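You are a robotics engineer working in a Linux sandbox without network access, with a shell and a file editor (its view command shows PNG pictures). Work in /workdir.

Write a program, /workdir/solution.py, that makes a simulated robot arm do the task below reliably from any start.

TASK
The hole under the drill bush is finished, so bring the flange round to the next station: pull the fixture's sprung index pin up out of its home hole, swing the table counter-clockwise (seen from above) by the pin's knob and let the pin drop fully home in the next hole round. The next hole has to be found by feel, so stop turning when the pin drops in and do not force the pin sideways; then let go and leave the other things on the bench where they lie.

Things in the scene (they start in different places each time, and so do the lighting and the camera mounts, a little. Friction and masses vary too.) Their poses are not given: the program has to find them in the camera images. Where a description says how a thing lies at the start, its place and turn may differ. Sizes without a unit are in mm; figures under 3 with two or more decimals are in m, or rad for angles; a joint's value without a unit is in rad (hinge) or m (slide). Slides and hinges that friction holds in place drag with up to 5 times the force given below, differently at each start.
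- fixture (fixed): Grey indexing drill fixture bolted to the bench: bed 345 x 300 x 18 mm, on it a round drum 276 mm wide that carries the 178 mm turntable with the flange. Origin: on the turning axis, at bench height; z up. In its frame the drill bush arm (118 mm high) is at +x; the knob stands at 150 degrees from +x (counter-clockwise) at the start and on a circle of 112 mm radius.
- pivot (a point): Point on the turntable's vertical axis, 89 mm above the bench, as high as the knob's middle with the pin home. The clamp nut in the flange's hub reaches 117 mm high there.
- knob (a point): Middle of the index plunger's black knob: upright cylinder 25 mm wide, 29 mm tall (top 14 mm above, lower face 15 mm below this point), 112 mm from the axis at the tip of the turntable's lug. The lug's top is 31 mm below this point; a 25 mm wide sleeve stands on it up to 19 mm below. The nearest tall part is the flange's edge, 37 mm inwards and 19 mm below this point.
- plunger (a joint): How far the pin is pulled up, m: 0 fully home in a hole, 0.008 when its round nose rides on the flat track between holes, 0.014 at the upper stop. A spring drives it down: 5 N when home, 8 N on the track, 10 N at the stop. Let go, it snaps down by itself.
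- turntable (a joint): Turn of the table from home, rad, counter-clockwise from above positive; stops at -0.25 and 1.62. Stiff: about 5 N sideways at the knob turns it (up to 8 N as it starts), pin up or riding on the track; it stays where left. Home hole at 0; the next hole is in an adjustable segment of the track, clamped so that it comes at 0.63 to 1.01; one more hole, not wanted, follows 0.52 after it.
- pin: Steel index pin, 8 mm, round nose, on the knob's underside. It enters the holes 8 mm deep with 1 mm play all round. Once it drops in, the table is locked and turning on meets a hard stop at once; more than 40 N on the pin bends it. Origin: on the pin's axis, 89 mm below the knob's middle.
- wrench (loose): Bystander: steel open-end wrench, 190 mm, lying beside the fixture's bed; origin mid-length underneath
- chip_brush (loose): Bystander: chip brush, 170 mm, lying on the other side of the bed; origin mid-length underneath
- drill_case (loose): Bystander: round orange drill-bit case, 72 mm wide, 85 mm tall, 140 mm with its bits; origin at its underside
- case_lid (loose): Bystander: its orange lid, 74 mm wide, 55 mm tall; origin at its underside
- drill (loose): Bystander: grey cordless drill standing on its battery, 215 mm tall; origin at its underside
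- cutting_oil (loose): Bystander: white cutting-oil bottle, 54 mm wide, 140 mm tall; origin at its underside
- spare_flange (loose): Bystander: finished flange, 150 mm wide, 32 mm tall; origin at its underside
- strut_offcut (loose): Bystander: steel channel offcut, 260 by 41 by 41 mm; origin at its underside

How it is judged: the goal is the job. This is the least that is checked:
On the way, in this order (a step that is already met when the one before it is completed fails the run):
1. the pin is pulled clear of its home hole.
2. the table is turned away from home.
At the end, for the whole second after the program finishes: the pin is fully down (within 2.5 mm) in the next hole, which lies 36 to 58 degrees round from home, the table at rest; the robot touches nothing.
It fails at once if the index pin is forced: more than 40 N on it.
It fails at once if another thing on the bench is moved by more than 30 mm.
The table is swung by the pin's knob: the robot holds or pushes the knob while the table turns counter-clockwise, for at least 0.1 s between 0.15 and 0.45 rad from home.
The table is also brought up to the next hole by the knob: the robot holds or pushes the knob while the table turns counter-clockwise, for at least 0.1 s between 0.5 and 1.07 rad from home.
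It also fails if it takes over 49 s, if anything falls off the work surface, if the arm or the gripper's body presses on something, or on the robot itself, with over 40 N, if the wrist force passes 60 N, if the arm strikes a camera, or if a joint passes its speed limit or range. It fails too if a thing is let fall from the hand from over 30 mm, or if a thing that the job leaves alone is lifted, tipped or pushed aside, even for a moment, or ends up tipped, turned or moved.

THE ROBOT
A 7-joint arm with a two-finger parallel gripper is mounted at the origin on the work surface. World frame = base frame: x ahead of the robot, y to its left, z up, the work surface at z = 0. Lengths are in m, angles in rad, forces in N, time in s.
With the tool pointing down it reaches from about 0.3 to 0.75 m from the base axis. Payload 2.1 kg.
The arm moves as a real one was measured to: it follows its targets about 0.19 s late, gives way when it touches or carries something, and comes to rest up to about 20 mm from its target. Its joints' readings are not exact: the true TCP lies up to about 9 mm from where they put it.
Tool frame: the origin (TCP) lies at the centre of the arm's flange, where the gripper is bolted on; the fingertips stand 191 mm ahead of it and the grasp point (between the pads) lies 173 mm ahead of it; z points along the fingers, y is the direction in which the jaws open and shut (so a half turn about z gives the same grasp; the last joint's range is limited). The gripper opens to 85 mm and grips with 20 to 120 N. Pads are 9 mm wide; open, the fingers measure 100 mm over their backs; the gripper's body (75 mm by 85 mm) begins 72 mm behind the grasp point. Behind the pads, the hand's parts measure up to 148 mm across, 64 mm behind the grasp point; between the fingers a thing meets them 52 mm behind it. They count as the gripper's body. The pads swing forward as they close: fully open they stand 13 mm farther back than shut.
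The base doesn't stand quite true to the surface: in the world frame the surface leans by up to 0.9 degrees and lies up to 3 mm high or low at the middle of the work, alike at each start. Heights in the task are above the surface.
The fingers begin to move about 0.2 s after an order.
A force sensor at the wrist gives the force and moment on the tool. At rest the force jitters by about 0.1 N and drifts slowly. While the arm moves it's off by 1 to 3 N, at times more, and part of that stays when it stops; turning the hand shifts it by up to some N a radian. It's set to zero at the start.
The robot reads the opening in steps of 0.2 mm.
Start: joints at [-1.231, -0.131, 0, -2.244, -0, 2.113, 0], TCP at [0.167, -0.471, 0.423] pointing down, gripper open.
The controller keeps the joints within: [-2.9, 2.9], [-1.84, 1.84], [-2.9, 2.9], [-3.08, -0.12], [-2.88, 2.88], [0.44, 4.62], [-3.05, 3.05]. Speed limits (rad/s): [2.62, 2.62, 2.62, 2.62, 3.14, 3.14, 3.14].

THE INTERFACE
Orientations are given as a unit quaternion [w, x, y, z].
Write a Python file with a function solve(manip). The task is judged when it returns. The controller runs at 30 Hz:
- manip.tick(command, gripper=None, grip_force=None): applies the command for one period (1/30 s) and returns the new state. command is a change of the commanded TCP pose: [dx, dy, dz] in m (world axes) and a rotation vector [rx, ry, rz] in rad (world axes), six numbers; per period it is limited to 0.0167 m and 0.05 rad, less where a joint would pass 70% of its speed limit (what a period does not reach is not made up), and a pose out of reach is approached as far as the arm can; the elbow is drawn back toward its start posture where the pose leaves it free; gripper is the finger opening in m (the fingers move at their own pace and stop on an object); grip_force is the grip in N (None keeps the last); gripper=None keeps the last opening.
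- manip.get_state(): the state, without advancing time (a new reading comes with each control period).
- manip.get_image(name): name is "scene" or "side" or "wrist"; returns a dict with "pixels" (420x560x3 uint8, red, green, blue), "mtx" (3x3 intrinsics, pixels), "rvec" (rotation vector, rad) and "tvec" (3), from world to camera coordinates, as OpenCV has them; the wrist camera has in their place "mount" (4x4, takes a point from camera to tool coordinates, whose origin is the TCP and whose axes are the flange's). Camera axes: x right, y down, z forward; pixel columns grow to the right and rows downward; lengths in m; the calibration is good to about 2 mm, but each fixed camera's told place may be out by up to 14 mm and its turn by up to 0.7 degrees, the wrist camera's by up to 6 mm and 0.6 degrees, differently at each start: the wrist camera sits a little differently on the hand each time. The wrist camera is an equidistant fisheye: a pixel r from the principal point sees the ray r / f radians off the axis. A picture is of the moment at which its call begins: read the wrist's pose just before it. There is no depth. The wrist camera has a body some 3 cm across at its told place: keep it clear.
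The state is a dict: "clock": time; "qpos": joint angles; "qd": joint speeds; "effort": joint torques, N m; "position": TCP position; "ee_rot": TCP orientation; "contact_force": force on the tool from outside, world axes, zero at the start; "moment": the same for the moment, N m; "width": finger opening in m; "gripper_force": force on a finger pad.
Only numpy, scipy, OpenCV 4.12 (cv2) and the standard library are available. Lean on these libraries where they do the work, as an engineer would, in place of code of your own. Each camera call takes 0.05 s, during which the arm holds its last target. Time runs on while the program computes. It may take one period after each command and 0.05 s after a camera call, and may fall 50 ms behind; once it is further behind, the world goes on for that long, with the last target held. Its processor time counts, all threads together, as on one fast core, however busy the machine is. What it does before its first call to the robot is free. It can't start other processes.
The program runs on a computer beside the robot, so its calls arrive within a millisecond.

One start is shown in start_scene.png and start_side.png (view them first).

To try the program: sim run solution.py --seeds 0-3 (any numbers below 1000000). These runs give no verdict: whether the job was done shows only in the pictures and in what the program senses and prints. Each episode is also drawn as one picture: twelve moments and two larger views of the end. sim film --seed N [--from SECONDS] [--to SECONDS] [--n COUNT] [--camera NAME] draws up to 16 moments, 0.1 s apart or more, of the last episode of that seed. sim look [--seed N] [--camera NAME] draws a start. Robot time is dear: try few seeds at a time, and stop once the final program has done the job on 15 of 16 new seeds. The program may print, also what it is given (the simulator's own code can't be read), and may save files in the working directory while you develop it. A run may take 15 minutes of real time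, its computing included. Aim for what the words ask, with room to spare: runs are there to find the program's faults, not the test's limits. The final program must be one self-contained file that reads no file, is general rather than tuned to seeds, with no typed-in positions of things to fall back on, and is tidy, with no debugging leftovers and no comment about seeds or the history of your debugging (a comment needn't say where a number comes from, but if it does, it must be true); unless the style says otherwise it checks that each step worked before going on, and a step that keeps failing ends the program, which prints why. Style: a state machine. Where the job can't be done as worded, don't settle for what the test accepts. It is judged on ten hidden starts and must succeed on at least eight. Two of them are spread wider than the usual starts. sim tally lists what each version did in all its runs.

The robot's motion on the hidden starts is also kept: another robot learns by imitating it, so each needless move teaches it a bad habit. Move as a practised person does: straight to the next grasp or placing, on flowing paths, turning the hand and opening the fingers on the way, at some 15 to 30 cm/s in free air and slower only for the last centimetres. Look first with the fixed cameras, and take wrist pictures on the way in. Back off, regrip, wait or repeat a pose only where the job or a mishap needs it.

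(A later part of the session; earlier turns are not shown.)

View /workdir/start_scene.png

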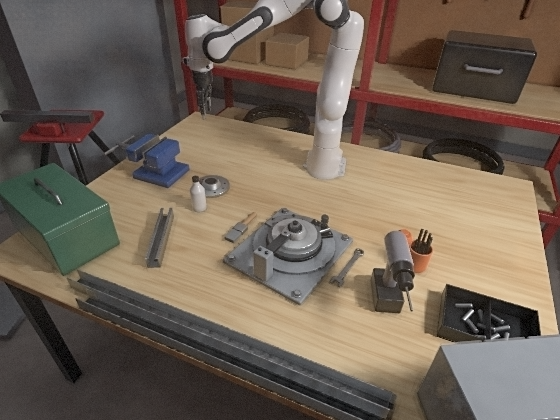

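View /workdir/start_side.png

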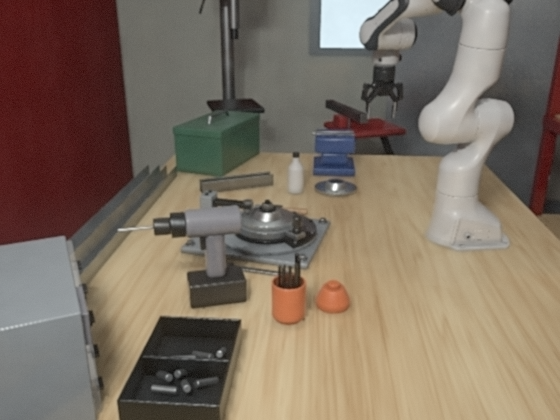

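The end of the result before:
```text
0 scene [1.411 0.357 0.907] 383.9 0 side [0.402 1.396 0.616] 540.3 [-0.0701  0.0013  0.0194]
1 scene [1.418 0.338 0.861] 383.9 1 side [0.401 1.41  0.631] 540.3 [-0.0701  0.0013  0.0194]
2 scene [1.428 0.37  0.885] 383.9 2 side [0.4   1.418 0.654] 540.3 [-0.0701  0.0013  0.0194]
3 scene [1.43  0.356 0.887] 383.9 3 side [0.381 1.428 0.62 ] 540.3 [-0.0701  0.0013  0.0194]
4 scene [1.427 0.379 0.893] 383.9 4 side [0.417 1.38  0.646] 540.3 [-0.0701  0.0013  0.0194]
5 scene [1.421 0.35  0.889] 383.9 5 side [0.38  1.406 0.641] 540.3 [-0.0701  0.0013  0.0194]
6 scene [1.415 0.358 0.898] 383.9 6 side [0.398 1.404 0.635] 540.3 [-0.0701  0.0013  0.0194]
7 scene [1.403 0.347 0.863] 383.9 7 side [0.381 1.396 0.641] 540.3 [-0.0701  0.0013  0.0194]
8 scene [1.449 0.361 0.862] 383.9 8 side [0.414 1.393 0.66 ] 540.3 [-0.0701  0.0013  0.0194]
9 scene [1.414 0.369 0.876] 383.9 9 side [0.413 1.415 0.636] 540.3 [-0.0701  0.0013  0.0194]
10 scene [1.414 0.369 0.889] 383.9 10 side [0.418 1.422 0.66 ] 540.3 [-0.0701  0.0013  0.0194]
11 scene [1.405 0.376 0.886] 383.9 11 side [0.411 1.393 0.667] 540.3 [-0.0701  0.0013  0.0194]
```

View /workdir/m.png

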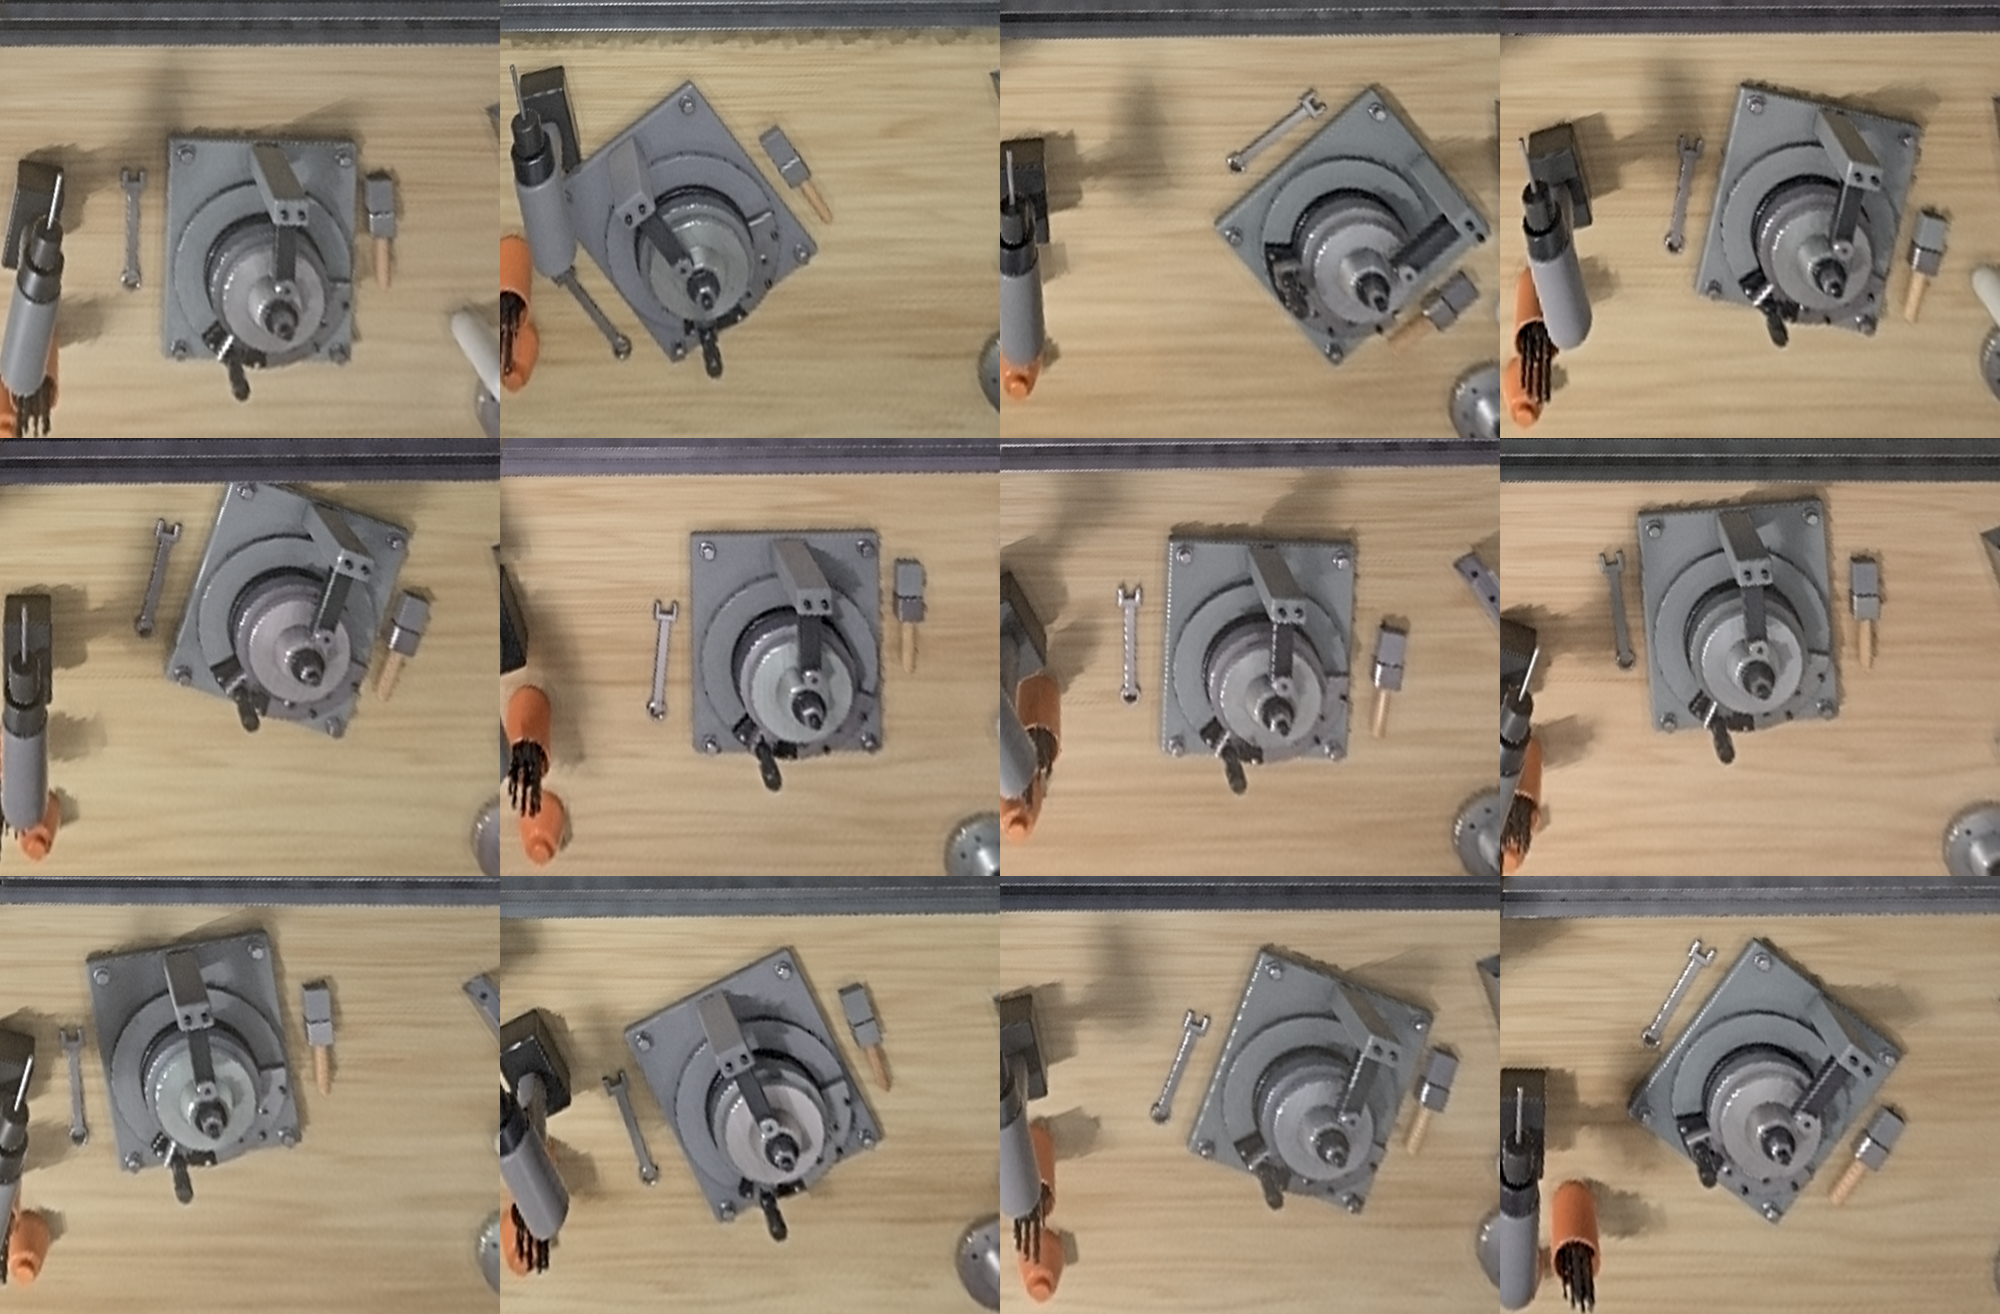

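```bash
cd /workdir; python3 -c "
import cv2,numpy as np,pickle
ims=[]
for i in range(6):
    d=pickle.load(open(f'data/start_{i}.pkl','rb'))
    ims.append(cv2.resize(d['wrist']['pixels'][230:420,60:500,::-1],None,fx=2.2,fy=2.2,interpolation=cv2.INTER_CUBIC))
    print(d['state']['width'],d['wrist']['mtx'].ravel())
cv2.imwrite('m.png',np.vstack([np.hstack(ims[i:i+2]) for i in (0,2,4)]))
"
```

View /workdir/m.png

```text
0.085466 [325.1922621    0.         277.44948977   0.         325.1922621
 208.04813546   0.           0.           1.        ]
0.085466 [325.1922621    0.         277.44948977   0.         325.1922621
 208.04813546   0.           0.           1.        ]
0.085466 [325.1922621    0.         277.44948977   0.         325.1922621
 208.04813546   0.           0.           1.        ]
0.085466 [325.1922621    0.         277.44948977   0.         325.1922621
 208.04813546   0.           0.           1.        ]
0.085466 [325.1922621    0.         277.44948977   0.         325.1922621
 208.04813546   0.           0.           1.        ]
0.085466 [325.1922621    0.         277.44948977   0.         325.1922621
 208.04813546   0.           0.           1.        ]
```

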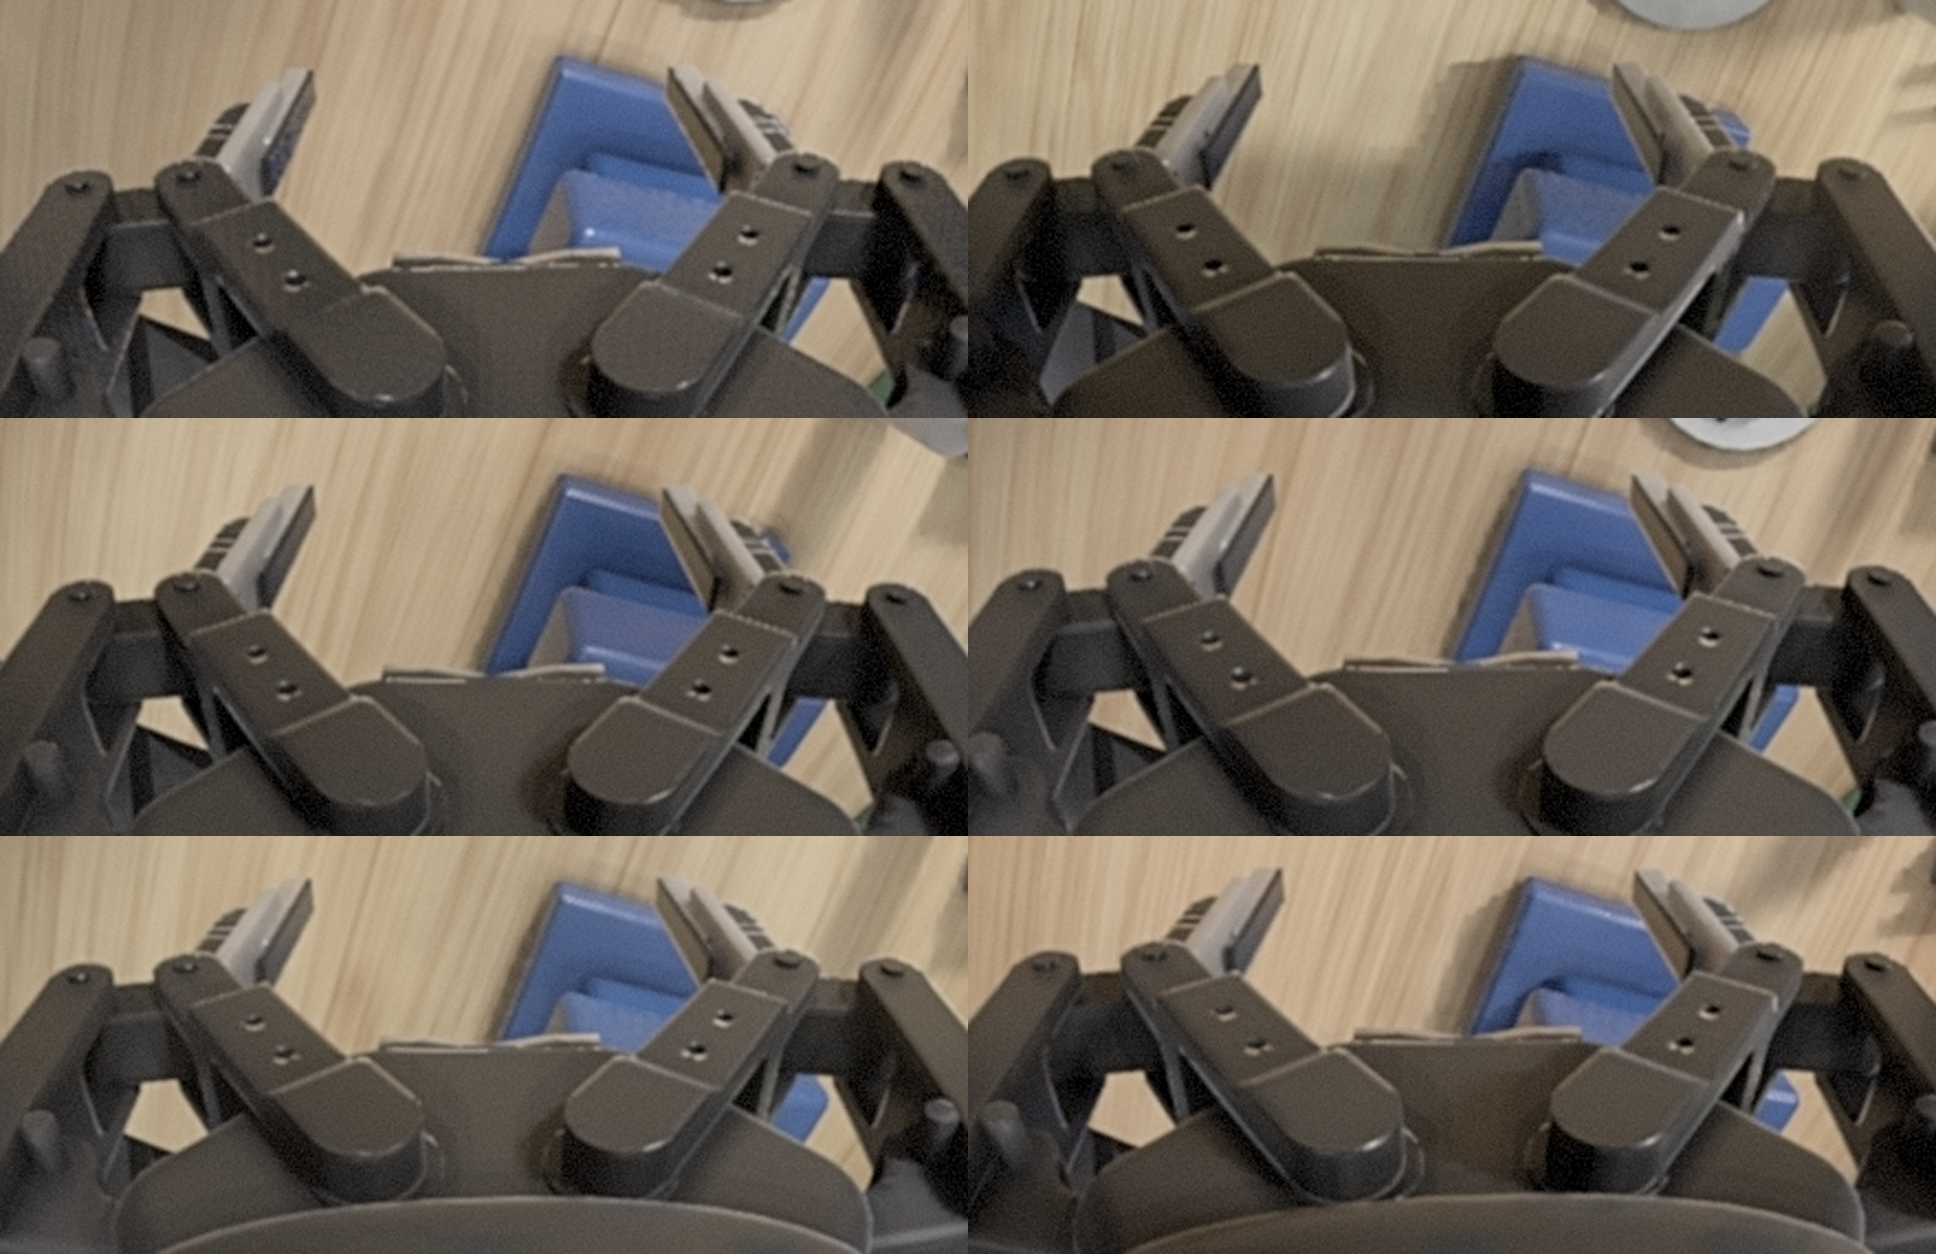

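```bash
cd /workdir; cat > coarse.py <<'E'
import cv2,numpy as np,pickle,time
def rz(a): return np.array([[np.cos(a),-np.sin(a),0],[np.sin(a),np.cos(a),0],[0,0,1]])
def proj(c,P):
    R=cv2.Rodrigues(c['rvec'])[0]; q=(P@R.T+c['tvec'])@c['mtx'].T; return q[...,:2]/q[...,2:]
def coarse(c):
    s=.005
    xs=np.arange(.1,1.05,s); ys=np.arange(-.6,.65,s)
    X,Y=np.meshgrid(xs,ys,indexing='ij')
    uv=proj(c,np.stack([X,Y,np.full_like(X,.018)],-1)).astype('f4')
    im=cv2.remap(c['pixels'],uv,None,cv2.INTER_LINEAR,borderMode=cv2.BORDER_REPLICATE).astype('f4')
    warm=(im[...,0]-im[...,2])/(im.sum(-1)+30)
    grey=np.clip(1-warm/np.median(warm),0,1).astype('f4')
    best=[]
    g=np.arange(-52,53)*s; GX,GY=np.meshgrid(g,g,indexing='ij')
    for a in np.radians(np.arange(-90,90,3)):
        u=GX*np.cos(a)+GY*np.sin(a); v=-GX*np.sin(a)+GY*np.cos(a)
        d=np.maximum(abs(u)-.1725,abs(v)-.15)
        inner=(d<0)*(1+2.*(d>-.02)); outer=(d>0)&(d<.02)
        T=(inner/inner.sum()-outer/outer.sum()).astype('f4')
        r=cv2.matchTemplate(grey,T,cv2.TM_CCORR)
        _,m,_,(j,i)=cv2.minMaxLoc(r)
        best.append((m,xs[i+52],ys[j+52],a))
    return max(best)
if __name__=='__main__':
  for i in range(12):
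    d=pickle.load(open(f'data/start_{i}.pkl','rb'))
    t=time.process_time();b=coarse(d['scene']);print(i,np.round(b,3),np.degrees(b[3]).round(),time.process_time()-t)
E
python3 coarse.py
cat > probe1.py <<'E'
import sys; sys.path.insert(0,'/workdir')
import numpy as np, pickle, hashlib
from scipy.spatial.transform import Rotation as Rot
E
sed -n '1,/^if __name__/p' coarse.py | grep -v '^if __name__' >> probe1.py
cat >> probe1.py <<'E'
def rot(s): return Rot.from_quat(s['ee_rot'],scalar_first=True)
def down(yaw): return Rot.from_euler('z',yaw)*Rot.from_euler('x',np.pi)
def solve(manip):
    log=[];pics=[]
    s=manip.get_state(); sc=manip.get_image('scene')
    pics.append((s,manip.get_image('wrist')))
    _,x,y,a=coarse(sc)
    piv=np.array([x,y,0])-rz(a)@[.0225,0,0]
    knob=piv+rz(a+np.radians(150))@[.112,0,.089]
    cp=s['position'].copy(); cr=rot(s)
    def go(p,r,T,shots=(),g=None):
        nonlocal cp,cr
        p0,r0=cp.copy(),cr; rv=(r*r0.inv()).as_rotvec(); n=int(T*30)
        for k in range(1,n+1):
            u=k/n;u=u*u*(3-2*u)
            pn=p0+u*(p-p0); rn=Rot.from_rotvec(u*rv)*r0
            s=manip.tick(np.r_[pn-cp,(rn*cr.inv()).as_rotvec()],gripper=g); cp,cr=pn,rn
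            log.append((s,cp.copy(),cr.as_quat()))
            if k in shots: pics.append((manip.get_state(),manip.get_image('wrist')))
    R=down(a-np.radians(30))
    go(knob+[0,0,.173+.15],R,2.6,(50,60,70,78))
    go(cp,R,.6,(18,))
    go(knob+[0,0,.173+.06],R,1,(15,30))
    go(cp,R,.6,(18,))
    go(cp,R,1.,(30,),g=.05)
    go(cp,R,1.,(30,),g=.025)
    go(cp,R,.1,g=.025)
    pickle.dump(dict(log=log,pics=pics,scene=sc,coarse=(piv,a)),open('/workdir/data/p1_%d.pkl'%(x*1000),'wb'))
    print(x,y,a, log[-1][0]['position']-cp, (rot(log[-1][0])*cr.inv()).as_rotvec())
E
sim run probe1.py --seeds 0-2; ls data pics
```

```text
0 [0.741 0.555 0.035 0.   ] 0.0 0.06626907599999998
1 [0.689 0.595 0.16  0.681] 39.0 0.043361506999999966
2 [ 0.768  0.585 -0.115 -0.838] -48.0 0.04954494399999998
3 [ 0.767  0.615 -0.04  -0.209] -12.0 0.051049624000000016
4 [ 0.652  0.685 -0.01  -0.314] -18.0 0.053148653000000046
5 [ 0.791  0.625 -0.005  0.   ] 0.0 0.055428719000000015
6 [0.776 0.615 0.04  0.   ] 0.0 0.053291906
7 [0.785 0.67  0.07  0.052] 3.0 0.05535154100000006
8 [0.786 0.67  0.14  0.157] 9.0 0.053007570000000004
9 [0.825 0.615 0.045 0.471] 27.0 0.05090450600000007
10 [ 0.765  0.62  -0.045 -0.367] -21.0 0.048423212999999965
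11 [ 0.764  0.625  0.03  -0.628] -36.0 0.05051389900000003
seed 0: ran (8.8 s)
  peaks (forces smoothed over 0.04 s; joint_speed as a share of its limit): {'wrist_N': 1.61, 'joint_speed': 0.24}
  printed:
    0.5550000000000004 0.035000000000000586 0.0 [-0.00045365 -0.00173892  0.00164795] [0.01152926 0.01045946 0.01332322]
seed 1: ran (8.8 s)
  peaks (forces smoothed over 0.04 s; joint_speed as a share of its limit): {'wrist_N': 1.59, 'joint_speed': 0.27}
  printed:
    0.5950000000000004 0.1600000000000007 0.6806784082777885 [ 2.34935798e-05 -1.63864850e-03 -4.29275952e-04] [0.01457433 0.0144441  0.01332485]
seed 2: ran (8.8 s)
  peaks (forces smoothed over 0.04 s; joint_speed as a share of its limit): {'wrist_N': 1.38, 'joint_speed': 0.26}
  printed:
    0.5850000000000004 -0.11499999999999955 -0.8377580409572782 [ 4.88110408e-05 -1.63215546e-03 -3.66734173e-03] [-0.00956517  0.01656019  0.01529137]
seed 0 drawn, picture: /workdir/pics/film_15_0.png
seed 1 drawn, picture: /workdir/pics/film_15_1.png
seed 2 drawn, picture: /workdir/pics/film_15_2.png
3 run
data:
p1_555.pkl
p1_585.pkl
p1_595.pkl
start_0.pkl
start_1.pkl
start_10.pkl
start_11.pkl
start_2.pkl
start_3.pkl
start_4.pkl
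start_5.pkl
start_6.pkl
start_7.pkl
start_8.pkl
start_9.pkl

pics:
film_15_0.png
film_15_1.png
film_15_2.png
look_1.png
look_2.png
look_3.png
look_4.png
```

```bash
cd /workdir; python3 -c "
import cv2,numpy as np,pickle
rows=[]
for f in (555,595,585):
    d=pickle.load(open(f'data/p1_{f}.pkl','rb'))
    print(len(d['pics']))
    rows.append(np.hstack([d['pics'][i][1]['pixels'][...,::-1] for i in (1,5,8,10)]))
cv2.imwrite('m.png',np.vstack(rows))
d=pickle.load(open(f'data/p1_555.pkl','rb'))
cv2.imwrite('m2.png',cv2.resize(d['pics'][8][1]['pixels'][...,::-1],None,fx=3,fy=3,interpolation=cv2.INTER_CUBIC))
"
```

View /workdir/m.png

View /workdir/m2.png

```text
11
11
11
```

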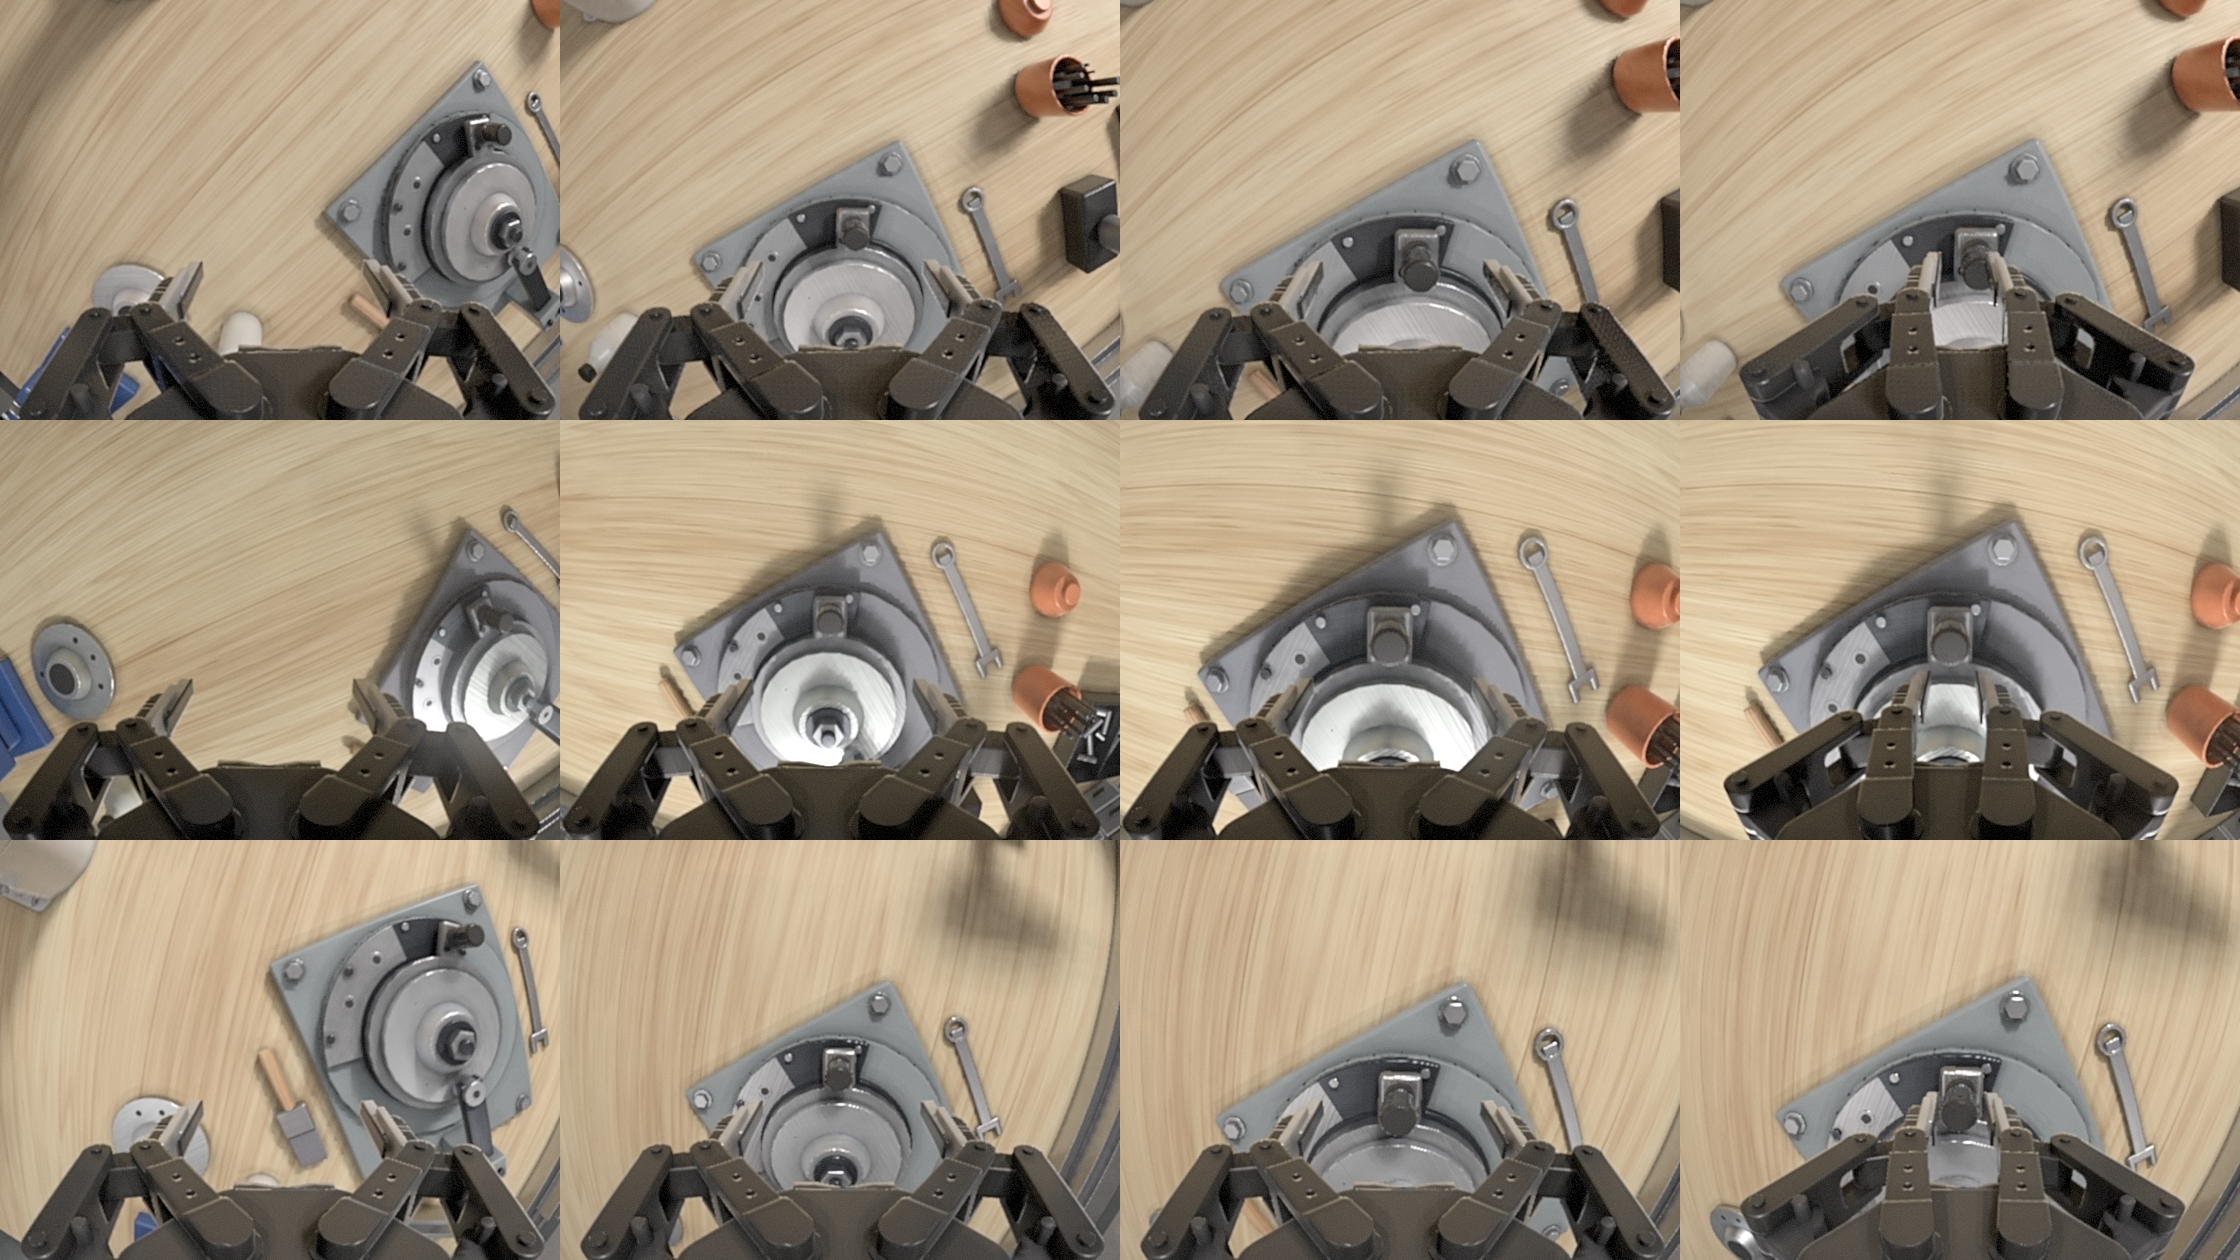

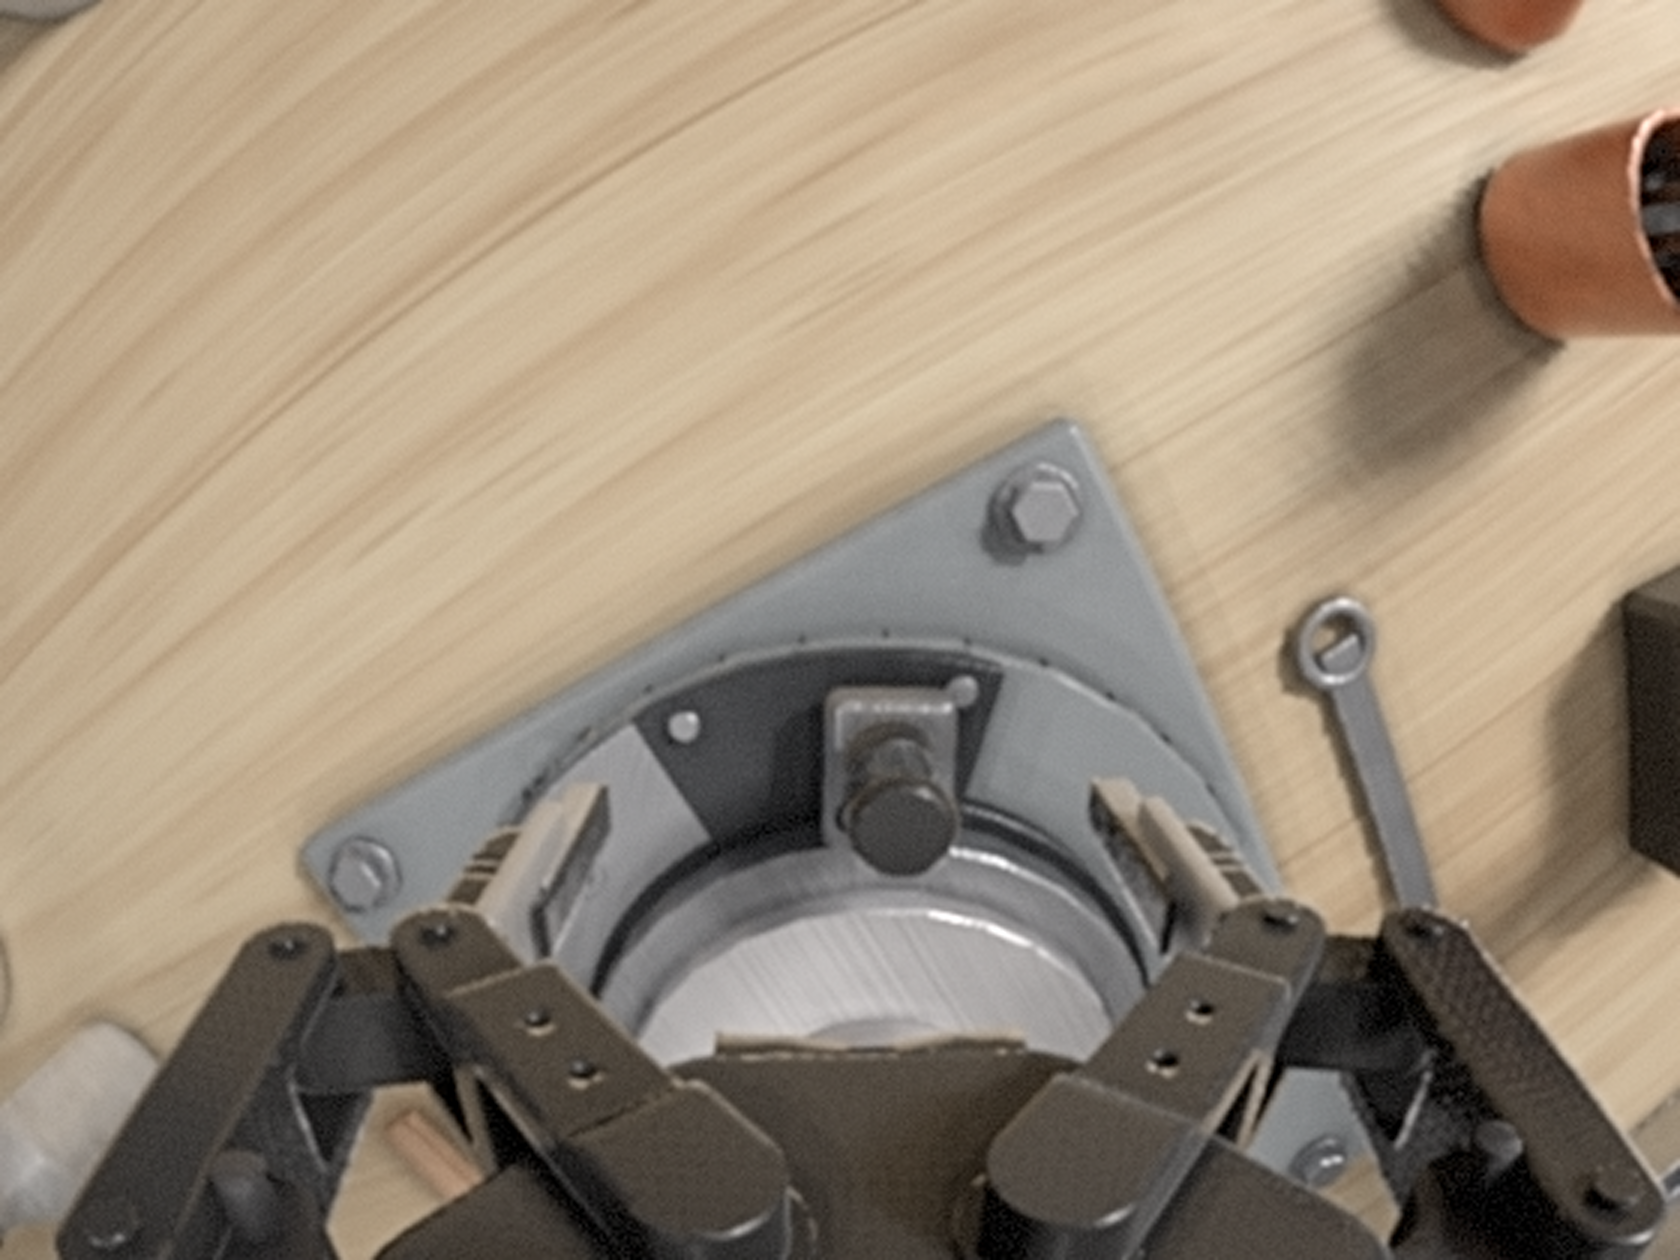

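```bash
cd /workdir; cat > util.py <<'E'
import cv2,numpy as np,pickle
from scipy.spatial.transform import Rotation as Rot
def fish(K,P):
    r=np.hypot(P[...,0],P[...,1]); th=np.arctan2(r,P[...,2])
    return P[...,:2]*(K[0,0]*th/np.maximum(r,1e-9))[...,None]+K[:2,2]
def tool2px(w,P):
    M=w['mount']; return fish(w['mtx'],(P-M[:3,3])@M[:3,:3])
def load(f): return pickle.load(open(f'/workdir/data/{f}.pkl','rb'))
E
python3 -c "
from util import *
ims=[]
for i in range(12):
    w=load(f'start_{i}')['wrist']
    row=[]
    for sg,x0 in((1,155),(-1,350)):
        k=5;y0=245
        im=cv2.resize(w['pixels'][y0:y0+80,x0:x0+60,::-1],None,fx=k,fy=k,interpolation=cv2.INTER_CUBIC)
        P=np.array([[-.0045,sg*.0427,.142],[-.0045,sg*.0427,.178],[.0045,sg*.0427,.178],[.0045,sg*.0427,.142]])
        uv=(tool2px(w,P)-[x0,y0]+.5)*k-.5
        cv2.polylines(im,[uv.round().astype('i4')],False,(0,255,0),1)
        row.append(im)
    ims.append(np.hstack(row))
cv2.imwrite('m.png',np.vstack([np.hstack(ims[i:i+3]) for i in (0,3,6,9)]))
"
```

View /workdir/m.png

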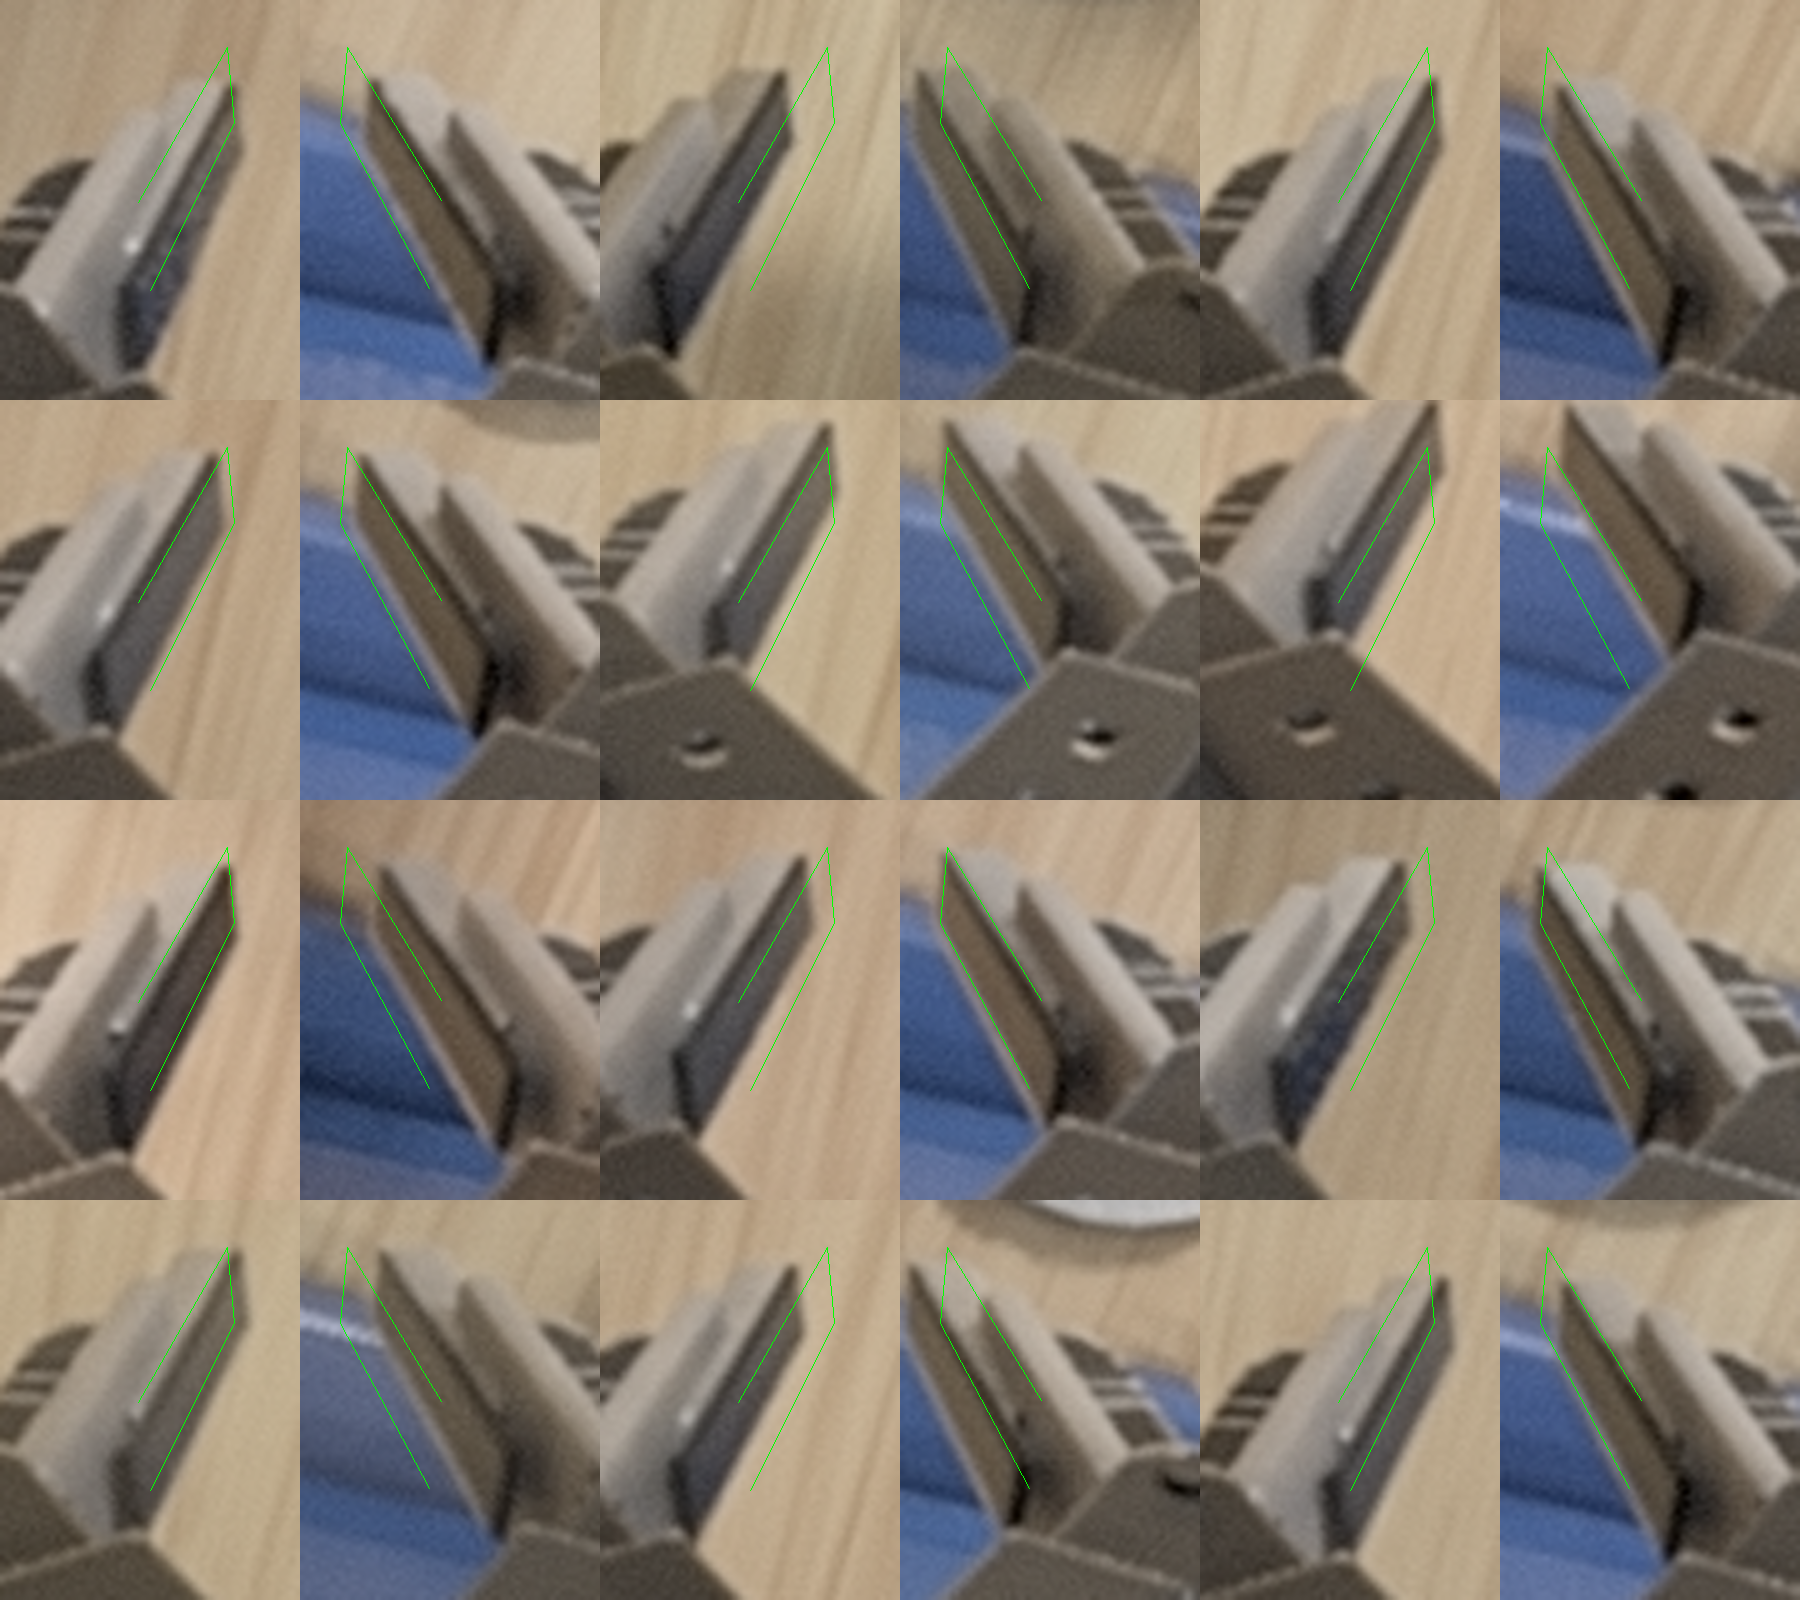

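```bash
cd /workdir; python3 -c "import matplotlib; print(matplotlib.__version__)"; python3 -c "
from util import *
np.set_printoptions(precision=1,suppress=True,linewidth=200)
d=load('p1_555');L=d['log']
for k in range(0,len(L),4):
    s,cp,cq=L[k]; s6,cp6,cq6=L[max(k-6,0)]
    r=Rot.from_quat(s['ee_rot'],scalar_first=True)
    g=s['position']+r.apply([0,0,.173]); gc=cp6+Rot.from_quat(cq6).apply([0,0,.173])
    print('%.2f'%s['clock'],g*1e3,(s['position']-cp6)*1e3,(g-gc)*1e3,(r*Rot.from_quat(cq6).inv()).as_rotvec()*1e3,s['contact_force'],round(s['width']*1e3,1))
"
```

```text
0.13 [ 166.4 -470.8  247.9] [-0.2 -0.3  0. ] [-0.1 -0.3  0. ] [-0.1 -0.1 -0.3] [-0.1 -0.1  0.1] 85.5
0.27 [ 166.4 -470.8  247.8] [-0.1 -0.3 -0. ] [-0.1 -0.3 -0. ] [ 0.1 -0.  -0.4] [-0.  -0.2  0. ] 85.5
0.40 [ 167.2 -469.5  246.8] [-0.2 -1.5 -1. ] [-0.4 -1.1 -1. ] [ 2.2  0.8 -0.7] [-0.9 -0.3  0.8] 85.5
0.53 [ 171.9 -462.7  243.4] [ 0.  -6.4 -4.2] [-0.6 -4.7 -4.2] [ 9.4  3.8 -0.1] [-0.9 -0.2 -1.3] 85.5
0.67 [ 181.3 -447.7  241. ] [  1.8 -10.   -6.4] [ 0.3 -7.3 -6.4] [15.5  8.4  6.9] [-1.  -0.2  0.4] 85.5
0.80 [ 195.3 -424.5  240.7] [  4.5 -11.3  -6.3] [ 2.9 -8.1 -6.3] [18.8  8.8 17. ] [-1.6 -0.3 -0.7] 85.5
0.93 [ 212.3 -394.9  241.5] [  7.  -11.1  -5.1] [ 5.8 -7.8 -5. ] [19.2  6.8 23.5] [-1.5 -0.9 -1.3] 85.5
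1.07 [ 231.4 -360.2  242.1] [  9.3 -10.   -3.9] [ 8.6 -7.1 -3.8] [17.1  4.1 26. ] [-1.8  1.4  0.2] 85.5
1.20 [ 252.  -321.5  242.1] [11.4 -8.4 -3.3] [11.2 -6.1 -3.3] [13.3  0.7 27.4] [-0.6  0.9 -0.4] 85.5
1.33 [ 273.  -279.6  241.6] [12.6 -6.2 -3.2] [12.9 -4.5 -3.2] [10.2 -1.8 28. ] [-3.6  0.1 -0.5] 85.5
1.47 [ 293.5 -235.3  241.2] [12.8 -3.8 -2.9] [13.2 -2.4 -2.9] [ 8.6 -2.6 27.9] [-2.1 -0.3 -0.4] 85.5
1.60 [ 313.5 -190.5  241. ] [11.9 -1.5 -2.4] [12.5 -0.6 -2.4] [ 5.5 -3.7 27.3] [-2.6  1.1  0.6] 85.5
1.73 [ 332.8 -146.3  240.9] [10.2  0.4 -1.8] [11.2  0.5 -1.8] [ 1.  -6.  26.6] [-1.8  0.9 -0.1] 85.5
1.92 [352.6 -89.8 238.4] [10.6 15.6 -3.7] [10.9 14.9 -3.7] [-3.8 -1.7 40.6] [-1.7  0.8  0.3] 85.5
2.05 [360.5 -60.1 237.5] [-0.5  5.7 -3.9] [-0.6  4.3 -3.9] [-8.4  0.5 27.2] [-2.6 -0.6 -0.2] 85.5
2.23 [377.  -16.4 240.2] [-2.4 13.3 -0.7] [-2.1 10.4 -0.6] [-16.9  -1.8  36.6] [-4.   0.5  0.4] 85.5
2.37 [388.9  11.4 240.8] [-7.1  7.1  0.4] [-6.5  4.2  0.5] [-16.5  -3.5  26.4] [-4.9 -0.2 -0.6] 85.5
2.50 [400.3  35.6 240.3] [-10.1   0.3   0.4] [-9.2 -1.1  0.4] [-7.7 -5.4 17.1] [-4.9 -0.9 -0.4] 85.5
2.68 [414.2  65.6 239.2] [-7.4  4.4 -0.3] [-6.8  5.  -0.3] [ 3.7 -3.6 20.2] [-4.4  0.1 -0.7] 85.5
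2.82 [420.7  77.9 238.1] [-8.7 -1.4 -1.1] [-8.7 -0.3 -1.1] [ 6.1 -0.  13.9] [-4.3 -0.5 -0.1] 85.5
3.00 [426.4  88.8 236.9] [-7.3 -0.8 -2.1] [-7.9  0.2 -2.1] [ 5.7  3.5 14.4] [-4.8 -1.2  0.1] 85.5
3.13 [427.6  90.7 236.5] [-6.9 -1.4 -2.5] [-7.9 -0.3 -2.5] [ 6.2  5.6 14.2] [-4.6 -0.6 -0.4] 85.5
3.27 [427.9  89.9 236.6] [-6.5 -2.3 -2.4] [-7.6 -1.1 -2.4] [ 6.8  6.3 14.3] [-4.5 -0.9  0.1] 85.5
3.40 [427.9  89.3 237. ] [-6.5 -2.9 -2. ] [-7.6 -1.7 -2. ] [ 7.2  6.4 14.1] [-4.8 -1.   0.1] 85.5
3.58 [427.9  89.5 237.3] [-6.5 -2.8 -1.7] [-7.6 -1.5 -1.7] [ 7.6  6.4 14.2] [-4.8 -0.9  0. ] 85.5
3.72 [428.   89.7 237.1] [-6.4 -2.7 -1.9] [-7.5 -1.3 -1.9] [ 8.   6.5 14.3] [-5.  -0.7 -0.1] 85.5
3.85 [429.4  90.2 235.6] [-5.3 -2.3 -0.9] [-6.2 -0.8 -0.9] [ 8.2  4.8 14.4] [-4.7 -1.   0.5] 85.5
3.98 [431.9  90.8 228.9] [-3.1 -1.7  2.3] [-3.6 -0.2  2.3] [ 9.1  2.8 14.3] [-5.1 -0.6  1.4] 85.5
4.17 [433.1  90.9 207.9] [-1.7 -1.8 -3.7] [-2.4 -0.1 -3.7] [ 9.8  4.4 13.8] [-4.8 -2.  -0.2] 85.5
4.30 [432.8  90.9 192.3] [-1.3 -2.  -1.7] [-2.7 -0.1 -1.7] [10.6  8.4 13.8] [-4.4 -1.1  0.6] 85.5
4.43 [433.   90.7 177.2] [-1.1 -2.   0.8] [-2.5 -0.3  0.8] [10.1  8.  13.6] [-5.2 -0.6  0.1] 85.5
4.57 [432.6  90.6 162.8] [-1.3 -2.   1.3] [-2.9 -0.4  1.4] [ 9.9  9.4 13.5] [-4.2 -0.6 -0.7] 85.5
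4.75 [432.2  90.9 150.3] [-0.9 -2.  -1.2] [-3.3 -0.1 -1.2] [11.2 13.9 13.4] [-4.9 -1.4 -0.1] 85.5
4.88 [432.5  91.  148.5] [-0.5 -2.  -0.5] [-3.1  0.  -0.5] [11.9 14.8 13.3] [-4.7 -0.9 -0.1] 85.5
5.02 [432.6  91.1 148.7] [-0.5 -1.9 -0.3] [-2.9  0.1 -0.3] [11.9 13.9 13.4] [-4.8 -0.9 -0. ] 85.5
5.15 [432.7  91.2 149. ] [-0.4 -1.8 -0. ] [-2.8  0.2 -0. ] [11.8 13.3 13.4] [-5.1 -0.8 -0.2] 85.5
5.33 [432.8  91.3 149.3] [-0.5 -1.7  0.2] [-2.7  0.3  0.3] [11.6 12.8 13.4] [-4.8 -0.9  0.1] 85.5
5.47 [432.9  91.3 149.4] [-0.5 -1.7  0.4] [-2.7  0.3  0.4] [11.7 12.6 13.5] [-4.8 -0.8  0.1] 85.5
5.60 [432.9  91.3 149.6] [-0.5 -1.7  0.5] [-2.6  0.3  0.6] [11.6 12.3 13.6] [-4.9 -1.  -0.2] 72.0
5.73 [432.9  91.2 149.7] [-0.5 -1.8  0.7] [-2.6  0.2  0.7] [11.6 12.1 13.4] [-4.6 -0.9  0.3] 51.9
5.87 [433.   91.2 149.9] [-0.5 -1.7  0.8] [-2.5  0.2  0.9] [11.5 11.8 13.5] [-4.7 -0.9  0.2] 50.0
6.00 [433.1  91.2 150. ] [-0.4 -1.7  1. ] [-2.4  0.2  1. ] [11.5 11.5 13.5] [-4.4 -0.8  0.2] 50.0
6.13 [433.1  91.2 150.1] [-0.5 -1.7  1.1] [-2.4  0.2  1.1] [11.5 11.3 13.4] [-4.8 -0.8  0. ] 50.0
6.27 [433.1  91.2 150.2] [-0.4 -1.8  1.2] [-2.4  0.2  1.2] [11.5 11.1 13.3] [-4.7 -1.  -0.1] 50.0
6.45 [433.1  91.3 150.4] [-0.5 -1.7  1.3] [-2.4  0.3  1.4] [11.5 10.9 13.4] [-4.7 -0.7 -0.1] 50.0
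6.58 [433.2  91.2 150.4] [-0.4 -1.8  1.4] [-2.3  0.2  1.4] [11.5 10.8 13.3] [-4.6 -0.7 -0. ] 46.5
6.72 [433.2  91.2 150.5] [-0.4 -1.8  1.5] [-2.3  0.2  1.5] [11.5 10.7 13.3] [-4.8 -0.8 -0.1] 26.6
6.85 [433.2  91.2 150.6] [-0.5 -1.7  1.6] [-2.3  0.2  1.6] [11.5 10.5 13.4] [-4.5 -0.8  0.1] 25.1
6.98 [433.3  91.2 150.7] [-0.4 -1.8  1.7] [-2.2  0.2  1.7] [11.5 10.3 13.4] [-4.8 -0.7  0. ] 25.1
7.12 [433.2  91.2 150.7] [-0.5 -1.8  1.7] [-2.3  0.2  1.7] [11.5 10.4 13.4] [-4.7 -0.7 -0. ] 25.1
7.25 [433.3  91.2 150.7] [-0.4 -1.8  1.7] [-2.2  0.2  1.7] [11.5 10.3 13.3] [-4.8 -0.7 -0.2] 25.1
7.43 [433.2  91.3 150.7] [-0.5 -1.7  1.7] [-2.3  0.3  1.7] [11.5 10.4 13.5] [-4.7 -0.7  0. ] 25.1
Traceback (most recent call last):
  File "<string>", line 1, in <module>
    import matplotlib; print(matplotlib.__version__)
    ^^^^^^^^^^^^^^^^^
ModuleNotFoundError: No module named 'matplotlib'
```

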